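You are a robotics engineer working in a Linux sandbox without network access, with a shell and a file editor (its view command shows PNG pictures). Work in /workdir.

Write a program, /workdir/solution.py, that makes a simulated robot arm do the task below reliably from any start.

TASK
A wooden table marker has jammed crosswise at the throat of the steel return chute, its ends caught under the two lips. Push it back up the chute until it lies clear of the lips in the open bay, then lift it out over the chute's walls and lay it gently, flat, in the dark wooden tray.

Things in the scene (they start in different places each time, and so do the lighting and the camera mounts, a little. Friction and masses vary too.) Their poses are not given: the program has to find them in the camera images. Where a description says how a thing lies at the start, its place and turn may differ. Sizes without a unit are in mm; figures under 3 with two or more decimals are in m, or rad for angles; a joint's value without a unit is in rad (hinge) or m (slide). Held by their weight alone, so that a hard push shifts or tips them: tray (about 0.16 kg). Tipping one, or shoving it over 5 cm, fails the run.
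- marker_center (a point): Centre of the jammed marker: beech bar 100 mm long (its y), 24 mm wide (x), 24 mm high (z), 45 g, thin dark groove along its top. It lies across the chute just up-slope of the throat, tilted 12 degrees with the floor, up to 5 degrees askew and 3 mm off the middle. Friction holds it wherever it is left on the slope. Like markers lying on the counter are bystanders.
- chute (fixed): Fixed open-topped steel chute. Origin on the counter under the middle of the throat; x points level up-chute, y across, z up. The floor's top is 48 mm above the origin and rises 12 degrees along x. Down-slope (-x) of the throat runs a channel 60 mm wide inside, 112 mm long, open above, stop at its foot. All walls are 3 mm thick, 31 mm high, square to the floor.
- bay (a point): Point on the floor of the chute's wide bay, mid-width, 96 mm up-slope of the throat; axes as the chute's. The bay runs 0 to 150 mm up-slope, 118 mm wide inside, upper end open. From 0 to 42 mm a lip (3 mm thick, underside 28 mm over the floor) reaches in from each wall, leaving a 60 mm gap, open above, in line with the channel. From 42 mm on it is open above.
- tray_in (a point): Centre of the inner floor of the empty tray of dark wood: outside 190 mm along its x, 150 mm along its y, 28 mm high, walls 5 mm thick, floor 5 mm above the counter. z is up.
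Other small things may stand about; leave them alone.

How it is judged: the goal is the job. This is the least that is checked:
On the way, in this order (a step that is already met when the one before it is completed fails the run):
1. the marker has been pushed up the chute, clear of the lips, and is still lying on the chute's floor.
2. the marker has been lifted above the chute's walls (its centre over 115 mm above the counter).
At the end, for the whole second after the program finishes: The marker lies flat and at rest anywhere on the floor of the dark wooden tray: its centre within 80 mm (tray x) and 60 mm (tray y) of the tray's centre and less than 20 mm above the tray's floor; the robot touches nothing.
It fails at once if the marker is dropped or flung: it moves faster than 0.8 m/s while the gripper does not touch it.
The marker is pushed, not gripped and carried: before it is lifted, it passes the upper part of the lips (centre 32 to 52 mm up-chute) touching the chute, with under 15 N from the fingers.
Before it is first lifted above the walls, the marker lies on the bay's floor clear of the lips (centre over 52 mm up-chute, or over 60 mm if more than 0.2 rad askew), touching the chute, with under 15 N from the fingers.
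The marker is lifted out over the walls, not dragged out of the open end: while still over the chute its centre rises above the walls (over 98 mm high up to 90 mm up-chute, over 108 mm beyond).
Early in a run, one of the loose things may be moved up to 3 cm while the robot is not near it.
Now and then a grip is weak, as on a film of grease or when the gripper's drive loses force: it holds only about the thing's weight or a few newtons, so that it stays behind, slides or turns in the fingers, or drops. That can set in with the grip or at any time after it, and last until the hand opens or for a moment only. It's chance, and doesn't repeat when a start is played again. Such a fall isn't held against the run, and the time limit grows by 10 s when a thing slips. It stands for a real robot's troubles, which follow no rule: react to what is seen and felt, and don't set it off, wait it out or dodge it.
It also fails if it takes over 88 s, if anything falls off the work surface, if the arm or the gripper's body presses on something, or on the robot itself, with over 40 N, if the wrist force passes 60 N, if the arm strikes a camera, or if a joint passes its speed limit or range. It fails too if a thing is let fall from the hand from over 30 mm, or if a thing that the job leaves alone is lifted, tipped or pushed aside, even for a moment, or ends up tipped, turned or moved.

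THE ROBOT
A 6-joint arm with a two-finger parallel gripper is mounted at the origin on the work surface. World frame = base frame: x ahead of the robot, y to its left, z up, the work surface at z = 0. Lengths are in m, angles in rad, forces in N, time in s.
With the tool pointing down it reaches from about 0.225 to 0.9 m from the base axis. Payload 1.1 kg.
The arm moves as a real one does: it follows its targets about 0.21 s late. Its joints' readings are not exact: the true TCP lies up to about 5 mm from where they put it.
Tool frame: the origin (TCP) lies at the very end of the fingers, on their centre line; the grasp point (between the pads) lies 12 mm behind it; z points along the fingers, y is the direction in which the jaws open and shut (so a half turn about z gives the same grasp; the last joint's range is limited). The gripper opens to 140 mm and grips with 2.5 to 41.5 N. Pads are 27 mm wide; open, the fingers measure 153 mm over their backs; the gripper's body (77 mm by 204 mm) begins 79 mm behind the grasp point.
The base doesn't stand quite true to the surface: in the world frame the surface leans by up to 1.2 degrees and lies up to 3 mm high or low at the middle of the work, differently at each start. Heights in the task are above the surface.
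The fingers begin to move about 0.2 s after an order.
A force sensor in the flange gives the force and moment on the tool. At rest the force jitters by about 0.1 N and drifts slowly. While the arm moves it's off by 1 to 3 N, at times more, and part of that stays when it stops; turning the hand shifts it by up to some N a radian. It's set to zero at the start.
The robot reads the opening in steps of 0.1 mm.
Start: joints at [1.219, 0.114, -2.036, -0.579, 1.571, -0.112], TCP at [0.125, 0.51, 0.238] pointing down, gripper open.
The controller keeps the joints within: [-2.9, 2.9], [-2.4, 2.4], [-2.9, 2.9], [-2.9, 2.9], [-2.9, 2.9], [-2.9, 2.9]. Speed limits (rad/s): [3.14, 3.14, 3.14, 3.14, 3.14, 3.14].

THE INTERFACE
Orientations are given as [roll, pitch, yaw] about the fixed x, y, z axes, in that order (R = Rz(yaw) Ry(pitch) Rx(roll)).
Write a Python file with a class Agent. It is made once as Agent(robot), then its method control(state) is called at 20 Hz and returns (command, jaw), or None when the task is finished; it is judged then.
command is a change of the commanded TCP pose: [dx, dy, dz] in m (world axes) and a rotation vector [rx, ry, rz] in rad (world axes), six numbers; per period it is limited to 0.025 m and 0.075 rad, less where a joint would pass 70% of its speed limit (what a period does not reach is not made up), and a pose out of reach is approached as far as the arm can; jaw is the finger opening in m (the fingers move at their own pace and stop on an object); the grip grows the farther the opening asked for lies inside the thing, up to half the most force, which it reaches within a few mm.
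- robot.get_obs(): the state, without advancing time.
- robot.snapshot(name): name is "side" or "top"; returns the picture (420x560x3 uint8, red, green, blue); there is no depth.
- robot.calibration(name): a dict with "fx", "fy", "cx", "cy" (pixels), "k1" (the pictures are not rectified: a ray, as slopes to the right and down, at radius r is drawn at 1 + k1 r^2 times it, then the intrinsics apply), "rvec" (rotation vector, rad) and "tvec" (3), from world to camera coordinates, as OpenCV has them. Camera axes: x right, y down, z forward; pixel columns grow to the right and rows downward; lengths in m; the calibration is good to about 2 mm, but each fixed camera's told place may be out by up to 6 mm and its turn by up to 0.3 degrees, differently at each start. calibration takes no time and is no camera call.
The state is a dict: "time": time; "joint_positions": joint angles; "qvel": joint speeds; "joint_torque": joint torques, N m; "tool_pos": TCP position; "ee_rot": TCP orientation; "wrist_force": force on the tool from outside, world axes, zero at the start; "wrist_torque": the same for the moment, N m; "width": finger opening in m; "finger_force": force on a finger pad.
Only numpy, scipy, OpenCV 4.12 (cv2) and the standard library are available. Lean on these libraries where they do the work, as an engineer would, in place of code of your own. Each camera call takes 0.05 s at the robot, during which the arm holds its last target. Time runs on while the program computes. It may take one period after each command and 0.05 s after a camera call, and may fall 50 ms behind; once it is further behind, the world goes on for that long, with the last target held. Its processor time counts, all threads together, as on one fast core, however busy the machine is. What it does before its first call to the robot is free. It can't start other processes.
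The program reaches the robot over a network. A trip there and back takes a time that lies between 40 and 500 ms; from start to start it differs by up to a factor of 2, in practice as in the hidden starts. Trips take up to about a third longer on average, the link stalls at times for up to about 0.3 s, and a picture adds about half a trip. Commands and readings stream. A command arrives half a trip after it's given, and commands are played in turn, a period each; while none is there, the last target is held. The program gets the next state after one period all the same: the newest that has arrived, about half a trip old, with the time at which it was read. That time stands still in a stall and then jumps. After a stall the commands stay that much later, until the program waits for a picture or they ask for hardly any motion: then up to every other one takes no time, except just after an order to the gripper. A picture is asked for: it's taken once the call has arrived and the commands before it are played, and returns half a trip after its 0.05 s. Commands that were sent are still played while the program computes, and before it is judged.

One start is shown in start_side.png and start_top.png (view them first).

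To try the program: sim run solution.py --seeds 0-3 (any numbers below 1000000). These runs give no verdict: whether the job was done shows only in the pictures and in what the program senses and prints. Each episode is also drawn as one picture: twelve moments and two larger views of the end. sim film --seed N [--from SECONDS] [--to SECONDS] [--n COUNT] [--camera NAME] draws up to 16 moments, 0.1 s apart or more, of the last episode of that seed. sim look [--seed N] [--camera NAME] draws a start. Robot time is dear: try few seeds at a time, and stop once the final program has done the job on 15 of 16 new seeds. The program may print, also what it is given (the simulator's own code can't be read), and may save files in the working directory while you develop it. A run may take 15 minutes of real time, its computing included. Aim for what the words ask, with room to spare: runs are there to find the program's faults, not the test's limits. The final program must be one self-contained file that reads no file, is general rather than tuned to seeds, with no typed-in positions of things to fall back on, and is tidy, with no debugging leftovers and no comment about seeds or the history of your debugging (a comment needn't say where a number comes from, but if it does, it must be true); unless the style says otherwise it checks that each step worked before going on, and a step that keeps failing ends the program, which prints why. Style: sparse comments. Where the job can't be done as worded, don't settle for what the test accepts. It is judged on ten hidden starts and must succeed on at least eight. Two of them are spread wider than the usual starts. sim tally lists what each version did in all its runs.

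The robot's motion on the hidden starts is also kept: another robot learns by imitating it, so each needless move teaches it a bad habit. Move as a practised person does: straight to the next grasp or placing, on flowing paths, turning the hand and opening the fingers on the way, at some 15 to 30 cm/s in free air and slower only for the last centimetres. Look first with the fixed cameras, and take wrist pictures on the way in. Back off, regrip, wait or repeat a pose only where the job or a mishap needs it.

View /workdir/start_side.png

View /workdir/start_top.png

```bash
cd /workdir; ls -la; sim --help; sim run --help; sim look --help; sim film --help; nproc; python3 -V
```

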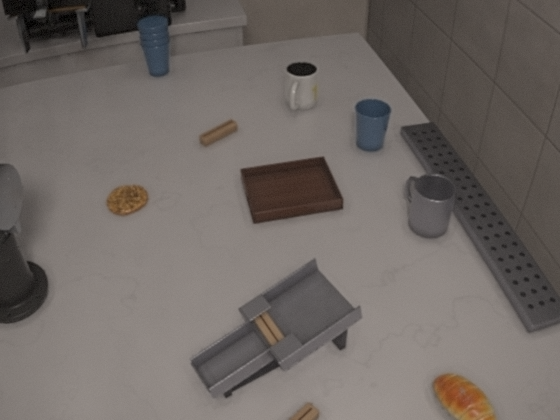

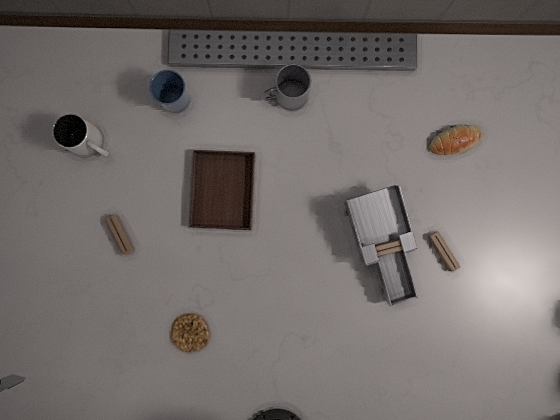

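```text
total 572
drwxr-xr-x  3 agent agent   4096 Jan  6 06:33 .
drwxr-xr-x 23 root  root    4096 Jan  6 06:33 ..
drwxr-xr-x  2 agent agent   4096 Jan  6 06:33 pics
-rw-r--r--  1 agent agent 276300 Jan  1  1970 start_side.png
-rw-r--r--  1 agent agent 290938 Jan  1  1970 start_top.png
usage: sim [-h] {run,look,film,tally} ...

positional arguments:
  {run,look,film,tally}

options:
  -h, --help            show this help message and exit
usage: sim run [-h] [--seeds SEEDS] [--film] program

positional arguments:
  program

options:
  -h, --help     show this help message and exit
  --seeds SEEDS
  --film
usage: sim look [-h] [--seed SEED] [--camera CAMERA]

options:
  -h, --help       show this help message and exit
  --seed SEED
  --camera CAMERA
usage: sim film [-h] [--seed SEED] [--from START] [--to STOP] [--n N]
                [--camera CAMERA]

options:
  -h, --help       show this help message and exit
  --seed SEED
  --from START
  --to STOP
  --n N
  --camera CAMERA
4
Python 3.13.15
```

```bash
cd /workdir; mkdir -p data; cat > grab.py <<'E'
import numpy as np, pickle, time, os
class Agent:
    def __init__(s, robot):
        s.r=robot
    def control(s, st):
        d={'st':st}
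        for n in ('top','side'):
            d[n]=[s.r.snapshot(n) for _ in range(2)]; d['c'+n]=s.r.calibration(n)
        print(st, d['ctop'], d['cside'], s.r.get_obs()['time'])
        k=len(os.listdir('/workdir/data'))
        pickle.dump(d,open('/workdir/data/%d_%d.pkl'%(time.time_ns(),os.getpid()),'wb'))
        return None
E
time sim run grab.py --seeds 0-3; ls data pics; sim tally
```

```text
seed 0: ran (3.11 s)
  peaks (forces smoothed over 0.04 s; joint_speed as a share of its limit): {'wrist_N': 0.02, 'joint_speed': 0.0}
  printed:
    {'time': 0.0, 'joint_positions': array([ 1.21899331,  0.11381113, -2.03571878, -0.57775339,  1.57080525,
           -0.11201995]), 'qvel': array([ 8.93256967e-04, -4.91083601e-04, -1.58494446e-03, -1.49078861e-04,
           -1.54685844e-03, -2.95534404e-05]), 'joint_torque': array([  0.01756744, -14.72067794,  11.13221979,  -2.19222816,
            -0.01619305,   0.01913124]), 'tool_pos': array([0.12460919, 0.50976186, 0.23831346]), 'ee_rot': array([-3.14147421e+00,  9.73051346e-04,  1.33101331e+00]), 'wrist_force': array([0., 0., 0.]), 'wrist_torque': array([-8.21015035e-05, -1.15519438e-03,  6.98789097e-04]), 'finger_force': 0.0, 'width': 0.13968} {'fx': 488.92973651849155, 'fy': 488.92973651849155, 'cx': 273.06779414664095, 'cy': 204.685716420952, 'k1': 0.021766951475333918, 'rvec': array([ 2.15779946, -2.17468974,  0.09841773]), 'tvec': array([0.02158141, 0.53917294, 1.15953612])} {'fx': 600.19740595999, 'fy': 600.19740595999, 'cx': 279.07512908094026, 'cy': 214.33183350904707, 'k1': -0.2724518532546093, 'rvec': array([ 2.28009173, -0.24667347,  0.1158708 ]), 'tvec': array([-0.51967198,  0.14033509,  1.0839478 ])} 1.6583
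seed 1: ran (3.76 s)
  peaks (forces smoothed over 0.04 s; joint_speed as a share of its limit): {'wrist_N': 0.02, 'joint_speed': 0.0}
  printed:
    {'time': 0.0, 'joint_positions': array([ 1.21901485,  0.11382192, -2.03698985, -0.57776297,  1.57081553,
           -0.11199531]), 'qvel': array([-0.0002286 ,  0.00025148, -0.00136627,  0.00042767,  0.00191295,
            0.00138665]), 'joint_torque': array([ -0.17520962, -14.49801586,  10.34117595,  -2.19734462,
             0.0268399 ,   0.04439455]), 'tool_pos': array([0.12440338, 0.50924068, 0.23770987]), 'ee_rot': array([-3.14132183e+00,  2.23621320e-03,  1.33101043e+00]), 'wrist_force': array([0., 0., 0.]), 'wrist_torque': array([0.01338936, 0.00892573, 0.00504526]), 'finger_force': 0.0, 'width': 0.13968} {'fx': 488.92973651849155, 'fy': 488.92973651849155, 'cx': 273.06779414664095, 'cy': 204.685716420952, 'k1': 0.021766951475333918, 'rvec': array([ 2.15159099, -2.1954713 ,  0.10034729]), 'tvec': array([0.04322158, 0.53503565, 1.18319986])} {'fx': 600.19740595999, 'fy': 600.19740595999, 'cx': 279.07512908094026, 'cy': 214.33183350904707, 'k1': -0.2724518532546093, 'rvec': array([ 2.30049458, -0.29691077,  0.07877792]), 'tvec': array([-0.5095516 ,  0.16992032,  1.08968026])} 2.2083
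seed 2: ran (3.71 s)
  peaks (forces smoothed over 0.04 s; joint_speed as a share of its limit): {'wrist_N': 0.01, 'joint_speed': 0.0}
  printed:
    {'time': 0.0, 'joint_positions': array([ 1.21901268,  0.11382152, -2.03696889, -0.5777584 ,  1.57079587,
           -0.11198795]), 'qvel': array([-0.00064826, -0.00093514,  0.00105708, -0.00016992,  0.00137881,
           -0.00134249]), 'joint_torque': array([ 6.46016708e-02, -1.48804997e+01,  1.01869507e+01, -2.18725021e+00,
           -9.20060391e-03, -3.44558519e-02]), 'tool_pos': array([0.12441161, 0.50924653, 0.23771926]), 'ee_rot': array([-3.14134326e+00,  2.22173433e-03,  1.33100091e+00]), 'wrist_force': array([0., 0., 0.]), 'wrist_torque': array([-0.00020554,  0.00194518,  0.00146685]), 'finger_force': 0.0, 'width': 0.13968} {'fx': 488.92973651849155, 'fy': 488.92973651849155, 'cx': 273.06779414664095, 'cy': 204.685716420952, 'k1': 0.021766951475333918, 'rvec': array([ 2.18762482, -2.15468774,  0.13034335]), 'tvec': array([0.01012628, 0.54151553, 1.17910497])} {'fx': 600.19740595999, 'fy': 600.19740595999, 'cx': 279.07512908094026, 'cy': 214.33183350904707, 'k1': -0.2724518532546093, 'rvec': array([ 2.30947894, -0.26888392,  0.13146569]), 'tvec': array([-0.52937079,  0.14208866,  1.08827713])} 2.225
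seed 3: ran (3.57 s)
  peaks (forces smoothed over 0.04 s; joint_speed as a share of its limit): {'wrist_N': 0.02, 'joint_speed': 0.0}
  printed:
    {'time': 0.0, 'joint_positions': array([ 1.21899013,  0.11381969, -2.03698066, -0.57776063,  1.57080623,
           -0.11200056]), 'qvel': array([-0.00073664,  0.00074683,  0.00069436,  0.0014674 , -0.00039456,
           -0.00063747]), 'joint_torque': array([ 2.49111118e-01, -1.49164726e+01,  1.01887125e+01, -2.13455798e+00,
            2.96607097e-02, -6.64570450e-03]), 'tool_pos': array([0.12441922, 0.50924018, 0.23771501]), 'ee_rot': array([-3.14133207e+00,  2.22823312e-03,  1.33099097e+00]), 'wrist_force': array([0., 0., 0.]), 'wrist_torque': array([-0.0105407 ,  0.00165096,  0.00803544]), 'finger_force': 0.0, 'width': 0.13968} {'fx': 488.92973651849155, 'fy': 488.92973651849155, 'cx': 273.06779414664095, 'cy': 204.685716420952, 'k1': 0.021766951475333918, 'rvec': array([ 2.19069156, -2.14099214,  0.08641891]), 'tvec': array([0.03185154, 0.51822972, 1.18363752])} {'fx': 600.19740595999, 'fy': 600.19740595999, 'cx': 279.07512908094026, 'cy': 214.33183350904707, 'k1': -0.2724518532546093, 'rvec': array([ 2.29106849, -0.25198998,  0.14938232]), 'tvec': array([-0.50649735,  0.13563689,  1.05521297])} 2.1083
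4 run
data:
1799217254731543776_883.pkl
1799217255324343750_887.pkl
1799217255344543857_885.pkl
1799217255462916905_884.pkl

pics:
version 1, grab.py: 4 runs, on seeds 0-3; peak wrist force 0 N, highest fall 0 mm, largest shift of a thing to be left alone 0 mm
The program as it stands hasn't run.

real	0m5.938s
user	0m0.044s
sys	0m0.012s
```

```bash
cd /workdir; sed -i 's/range(2)/range(1)/; /print/d' grab.py; sim run grab.py --seeds 4-19 | grep -c ran; cat > mont.py <<'E'
import pickle,glob,cv2,numpy as np
fs=sorted(glob.glob('data/*.pkl'))
D=[pickle.load(open(f,'rb')) for f in fs]
for n in('top','side'):
  for k in range(0,len(D),12):
    ims=[d[n][0][:,:,::-1].copy() for d in D[k:k+12]]
    for i,im in enumerate(ims): cv2.putText(im,str(k+i),(5,20),0,.7,(0,255,0),2)
    while len(ims)%4: ims.append(ims[0]*0)
    cv2.imwrite(f'm_{n}{k//12}.png',np.vstack([np.hstack(ims[i:i+4]) for i in range(0,len(ims),4)]))
E
python3 mont.py; ls pics
```

View /workdir/m_top0.png

View /workdir/m_side0.png

View /workdir/m_top1.png

```text
16
```

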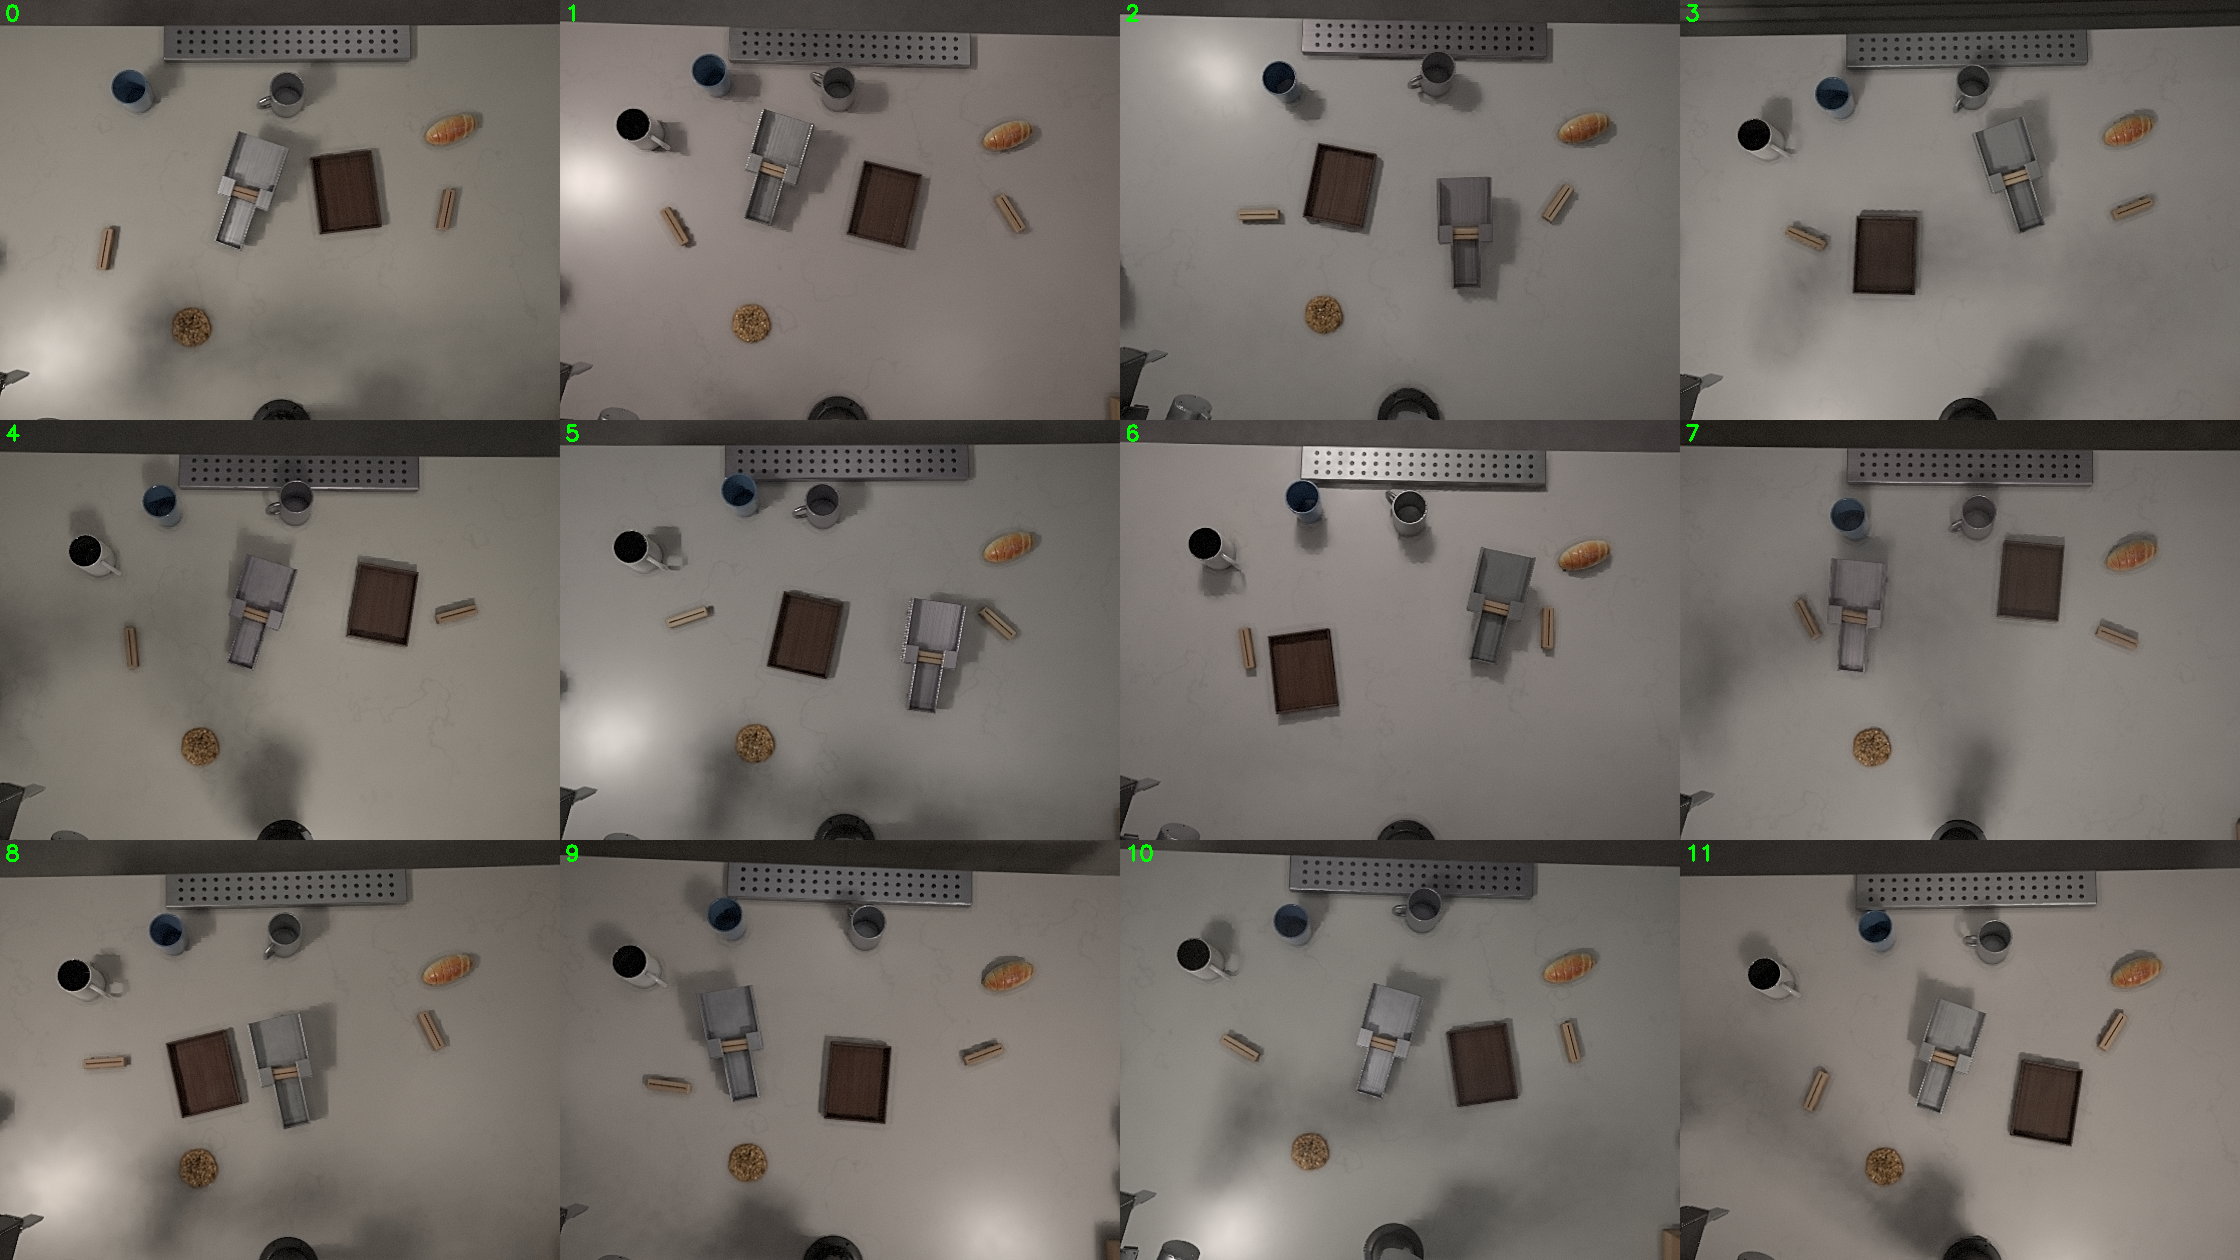

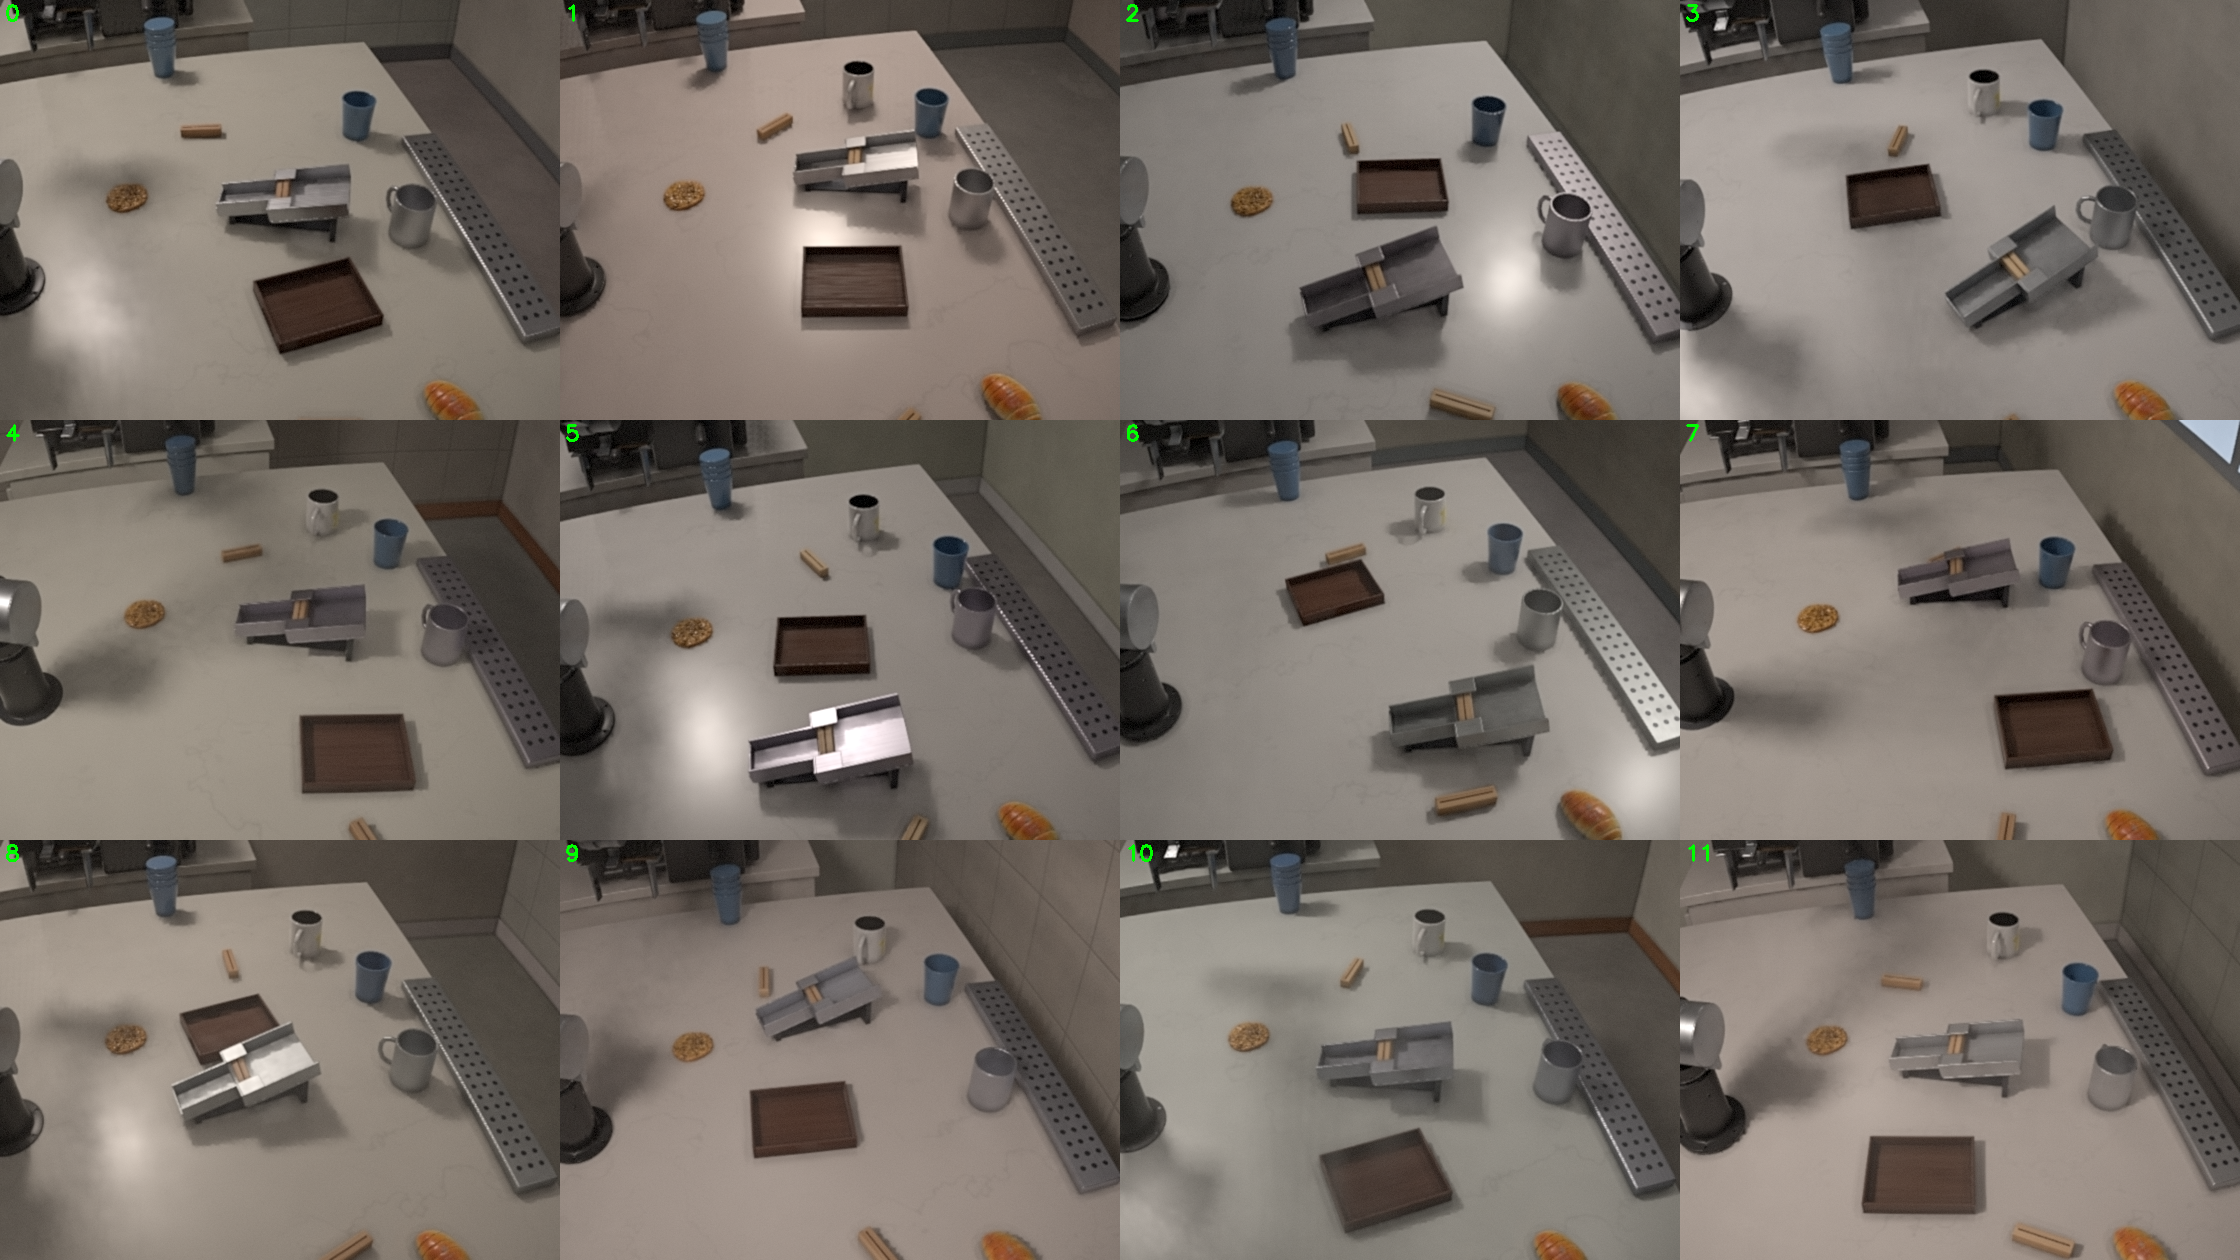

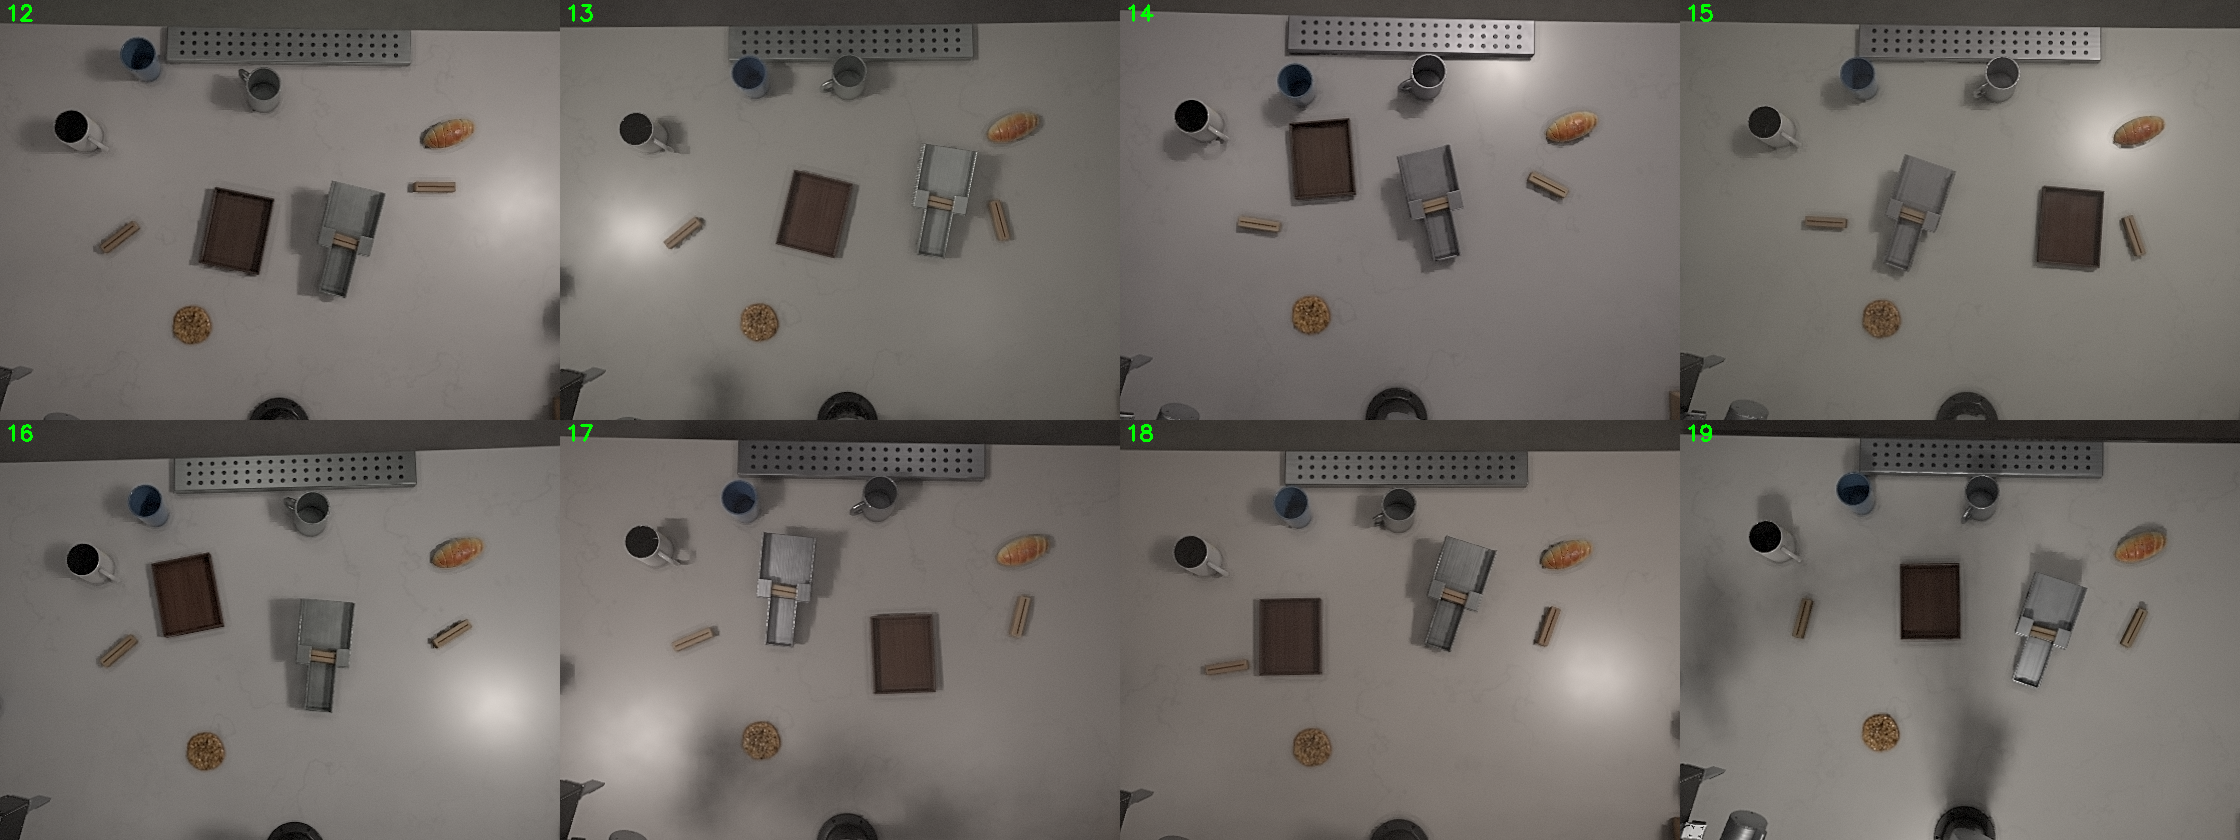

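```bash
cd /workdir; cat > z.py <<'E'
import pickle,glob,cv2,numpy as np
fs=sorted(glob.glob('data/*.pkl'))
D=[pickle.load(open(f,'rb')) for f in fs]
L=[(0,(250,190),(285,195)),(2,(345,230),(260,280)),(7,(175,195),(280,155)),(9,(175,205),(255,160))]
R=[]
for i,a,b in L:
    R.append(np.vstack([cv2.resize(cv2.getRectSubPix(D[i][n][0][:,:,::-1].copy(),(170,150),c),None,fx=3.2,fy=3.2,interpolation=cv2.INTER_CUBIC) for n,c in(('top',a),('side',b))]))
cv2.imwrite('z.png',np.clip(np.hstack(R)*1.4,0,255).astype('uint8'))
for n in ('ctop','cside'):
    c=D[0][n];R=cv2.Rodrigues(c['rvec'])[0];print(-R.T@c['tvec'],R[2])
E
python3 z.py
```

View /workdir/z.png

```text
[0.42146844 0.00755744 1.20747856] [ 0.09933432  0.00827623 -0.9950197 ]
[ 0.34963988 -0.81685505  0.82170281] [ 0.16371447  0.73384641 -0.65929282]
```

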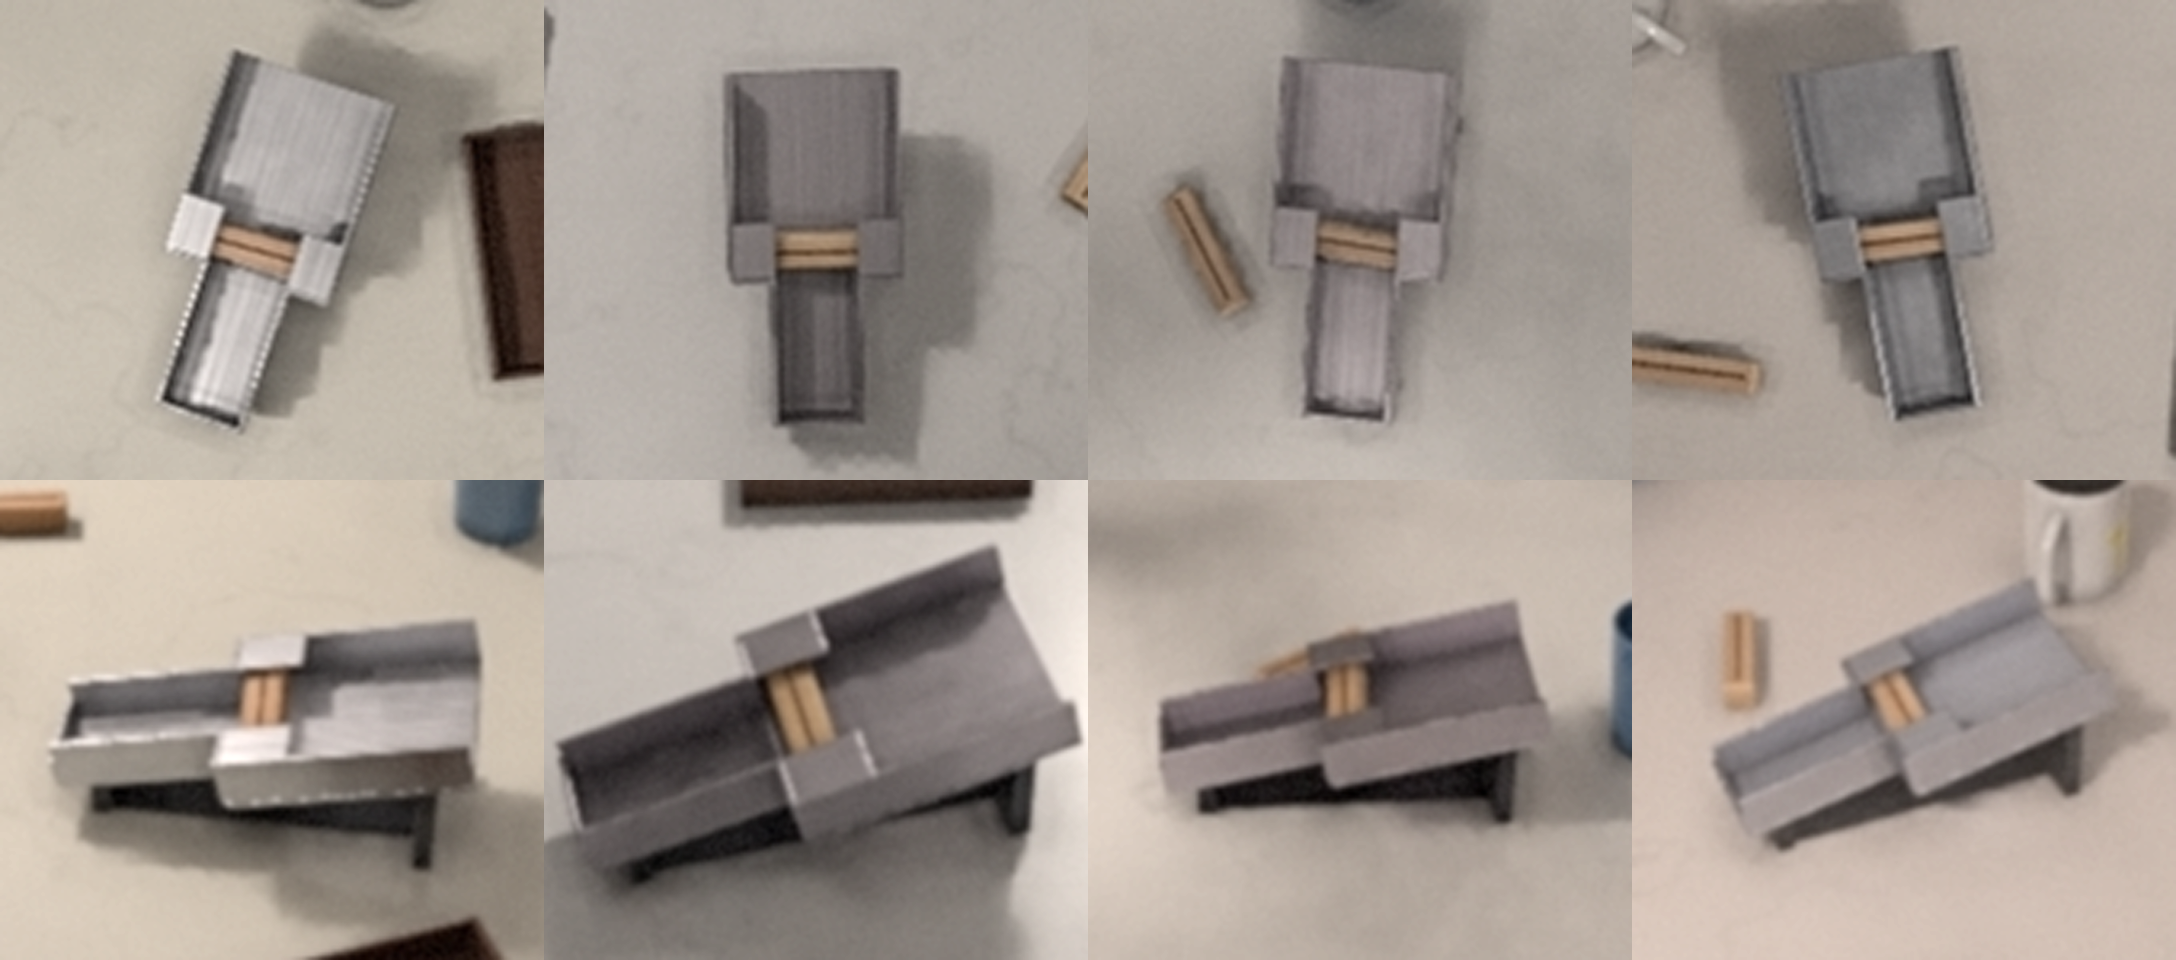

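```bash
cd /workdir; cat > z.py <<'E'
import pickle,glob,cv2,numpy as np
fs=sorted(glob.glob('data/*.pkl'))
D=[pickle.load(open(f,'rb')) for f in fs]
out=[]
for i in (0,1,7,9,13,17):
  row=[]
  for n in('top','side'):
    im=cv2.GaussianBlur(D[i][n][0].astype('float32'),(0,0),.8)
    ref=np.median(im[100:350,80:450].reshape(-1,3),0)
    l=np.log((im+4)/(ref+4))
    rb=l[...,0]-l[...,2]; rg=l[...,0]-l[...,1]; v=l.mean(2)
    row.append(np.clip(np.dstack([(-v)*120,rb*300,rg*400]),0,255).astype('uint8'))
    if n=='top':
      m=(rb>.15).astype('uint8'); k,lab,st,c=cv2.connectedComponentsWithStats(m)
      print(i,ref)
      for j in range(1,k):
        if st[j,4]>60: print('  ',c[j].round(),st[j,4],[np.percentile(a[lab==j],[10,50,90]).round(2) for a in(rb,rg,v)])
  out.append(np.vstack(row))
cv2.imwrite('z.png',np.vstack([np.hstack(out[:3]),np.hstack(out[3:])]))
E
python3 z.py
```

View /workdir/z.png

```text
0 [133.1423   127.161476 118.47892 ]
   [451. 130.] 1206 [array([0.22, 0.58, 0.84]), array([0.09, 0.26, 0.46]), array([-0.6 , -0.36, -0.17])]
   [346. 192.] 4721 [array([0.32, 0.38, 0.48]), array([0.22, 0.27, 0.32]), array([-1.57, -1.1 , -1.02])]
   [245. 192.] 278 [array([0.18, 0.23, 0.35]), array([0.12, 0.14, 0.2 ]), array([-0.67, -0.26, -0.11])]
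   [446. 209.] 573 [array([0.19, 0.29, 0.38]), array([0.1 , 0.16, 0.21]), array([-0.57, -0.38, -0.25])]
   [106. 248.] 543 [array([0.18, 0.25, 0.41]), array([0.1 , 0.14, 0.21]), array([-0.81, -0.23, -0.05])]
   [191. 327.] 1323 [array([0.28, 0.49, 0.66]), array([0.13, 0.22, 0.28]), array([-0.92, -0.64, -0.45])]
1 [128.86656  118.741684 113.870544]
   [448. 136.] 1114 [array([0.22, 0.57, 0.89]), array([0.08, 0.24, 0.45]), array([-0.68, -0.39, -0.09])]
   [211. 169.] 285 [array([0.17, 0.21, 0.34]), array([0.06, 0.08, 0.14]), array([-0.62, -0.19, -0.01])]
   [324. 204.] 4413 [array([0.28, 0.32, 0.38]), array([0.18, 0.21, 0.25]), array([-1.44, -0.97, -0.89])]
   [450. 213.] 570 [array([0.18, 0.26, 0.39]), array([0.08, 0.1 , 0.16]), array([-0.52, -0.29, -0.19])]
   [116. 226.] 528 [array([0.19, 0.29, 0.4 ]), array([0.09, 0.13, 0.18]), array([-0.72, -0.24, -0.08])]
   [191. 323.] 1269 [array([0.29, 0.5 , 0.64]), array([0.12, 0.19, 0.24]), array([-0.62, -0.38, -0.19])]
   [554. 408.] 276 [array([0.19, 0.34, 0.38]), array([0.09, 0.14, 0.16]), array([-0.64, -0.51, -0.44])]
7 [123.02603  117.70958  112.553696]
   [76.  5.] 74 [array([0.15, 0.16, 0.17]), array([0.04, 0.05, 0.06]), array([-1.34, -1.29, -1.25])]
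   [404.   5.] 234 [array([0.15, 0.16, 0.18]), array([0.04, 0.06, 0.07]), array([-1.3 , -1.24, -1.18])]
   [456.   2.] 101 [array([0.15, 0.16, 0.18]), array([0.05, 0.06, 0.07]), array([-1.38, -1.32, -1.28])]
   [498.   3.] 140 [array([0.15, 0.17, 0.18]), array([0.05, 0.06, 0.07]), array([-1.38, -1.33, -1.27])]
   [544.  10.] 464 [array([0.15, 0.16, 0.2 ]), array([0.05, 0.06, 0.08]), array([-1.4 , -1.3 , -1.24])]
   [32.  8.] 82 [array([0.15, 0.16, 0.17]), array([0.04, 0.05, 0.06]), array([-1.34, -1.29, -1.25])]
   [508.  24.] 176 [array([0.15, 0.16, 0.18]), array([0.05, 0.06, 0.07]), array([-1.3 , -1.23, -1.19])]
   [451. 135.] 1169 [array([0.22, 0.55, 0.72]), array([0.09, 0.25, 0.4 ]), array([-0.47, -0.33, -0.17])]
   [351. 160.] 4224 [array([0.18, 0.22, 0.24]), array([0.12, 0.15, 0.16]), array([-0.99, -0.83, -0.77])]
   [127. 198.] 469 [array([0.18, 0.25, 0.35]), array([0.09, 0.13, 0.17]), array([-0.65, -0.43, -0.33])]
   [174. 196.] 291 [array([0.17, 0.22, 0.31]), array([0.1 , 0.12, 0.16]), array([-0.65, -0.38, -0.24])]
   [437. 217.] 459 [array([0.17, 0.23, 0.33]), array([0.09, 0.12, 0.17]), array([-0.42, -0.18, -0.11])]
   [191. 327.] 1238 [array([0.28, 0.49, 0.62]), array([0.13, 0.21, 0.25]), array([-0.56, -0.34, -0.14])]
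   [558. 410.] 73 [array([0.17, 0.25, 0.3 ]), array([0.09, 0.13, 0.15]), array([-0.66, -0.47, -0.42])]
9 [127.99212  120.310394 113.828354]
   [448. 136.] 1156 [array([0.22, 0.56, 0.8 ]), array([0.08, 0.25, 0.41]), array([-0.49, -0.37, -0.18])]
   [174. 205.] 288 [array([0.17, 0.21, 0.38]), array([0.09, 0.11, 0.18]), array([-0.77, -0.32, -0.15])]
   [297. 242.] 4678 [array([0.32, 0.38, 0.52]), array([0.22, 0.26, 0.35]), array([-1.74, -1.03, -0.94])]
   [423. 213.] 473 [array([0.18, 0.24, 0.38]), array([0.09, 0.12, 0.18]), array([-0.65, -0.26, -0.11])]
   [108. 245.] 500 [array([0.17, 0.24, 0.41]), array([0.08, 0.12, 0.19]), array([-0.65, -0.32, -0.23])]
   [187. 322.] 1277 [array([0.29, 0.53, 0.69]), array([0.13, 0.21, 0.26]), array([-0.78, -0.51, -0.33])]
   [552. 409.] 325 [array([0.22, 0.31, 0.35]), array([0.11, 0.15, 0.17]), array([-0.94, -0.66, -0.55])]
13 [121.80768 117.78874 111.69986]
   [453. 127.] 1122 [array([0.22, 0.54, 0.75]), array([0.09, 0.26, 0.43]), array([-0.59, -0.39, -0.15])]
   [254. 214.] 4351 [array([0.2 , 0.26, 0.27]), array([0.15, 0.19, 0.2 ]), array([-1.  , -0.76, -0.69])]
   [379. 202.] 245 [array([0.16, 0.2 , 0.31]), array([0.07, 0.09, 0.14]), array([-0.52, -0.26, -0.13])]
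   [439. 220.] 538 [array([0.18, 0.25, 0.34]), array([0.09, 0.12, 0.17]), array([-0.54, -0.33, -0.26])]
   [124. 232.] 393 [array([0.17, 0.2 , 0.26]), array([0.09, 0.11, 0.13]), array([-0.39, -0.16, -0.06])]
   [199. 322.] 1213 [array([0.28, 0.45, 0.55]), array([0.13, 0.2 , 0.24]), array([-0.58, -0.4 , -0.22])]
17 [124.2682   117.217285 112.69387 ]
   [463. 131.] 1192 [array([0.21, 0.53, 0.72]), array([0.08, 0.24, 0.41]), array([-0.53, -0.34, -0.17])]
   [224. 170.] 190 [array([0.16, 0.18, 0.28]), array([0.07, 0.08, 0.13]), array([-0.39, -0.12, -0.01])]
   [460. 196.] 520 [array([0.17, 0.24, 0.31]), array([0.08, 0.11, 0.14]), array([-0.47, -0.28, -0.18])]
   [343. 234.] 4497 [array([0.2 , 0.25, 0.27]), array([0.14, 0.17, 0.18]), array([-0.99, -0.76, -0.7 ])]
   [133. 219.] 371 [array([0.16, 0.19, 0.27]), array([0.07, 0.09, 0.12]), array([-0.27, -0.08, -0.03])]
   [201. 320.] 1228 [array([0.26, 0.4 , 0.49]), array([0.12, 0.17, 0.2 ]), array([-0.57, -0.39, -0.26])]
```

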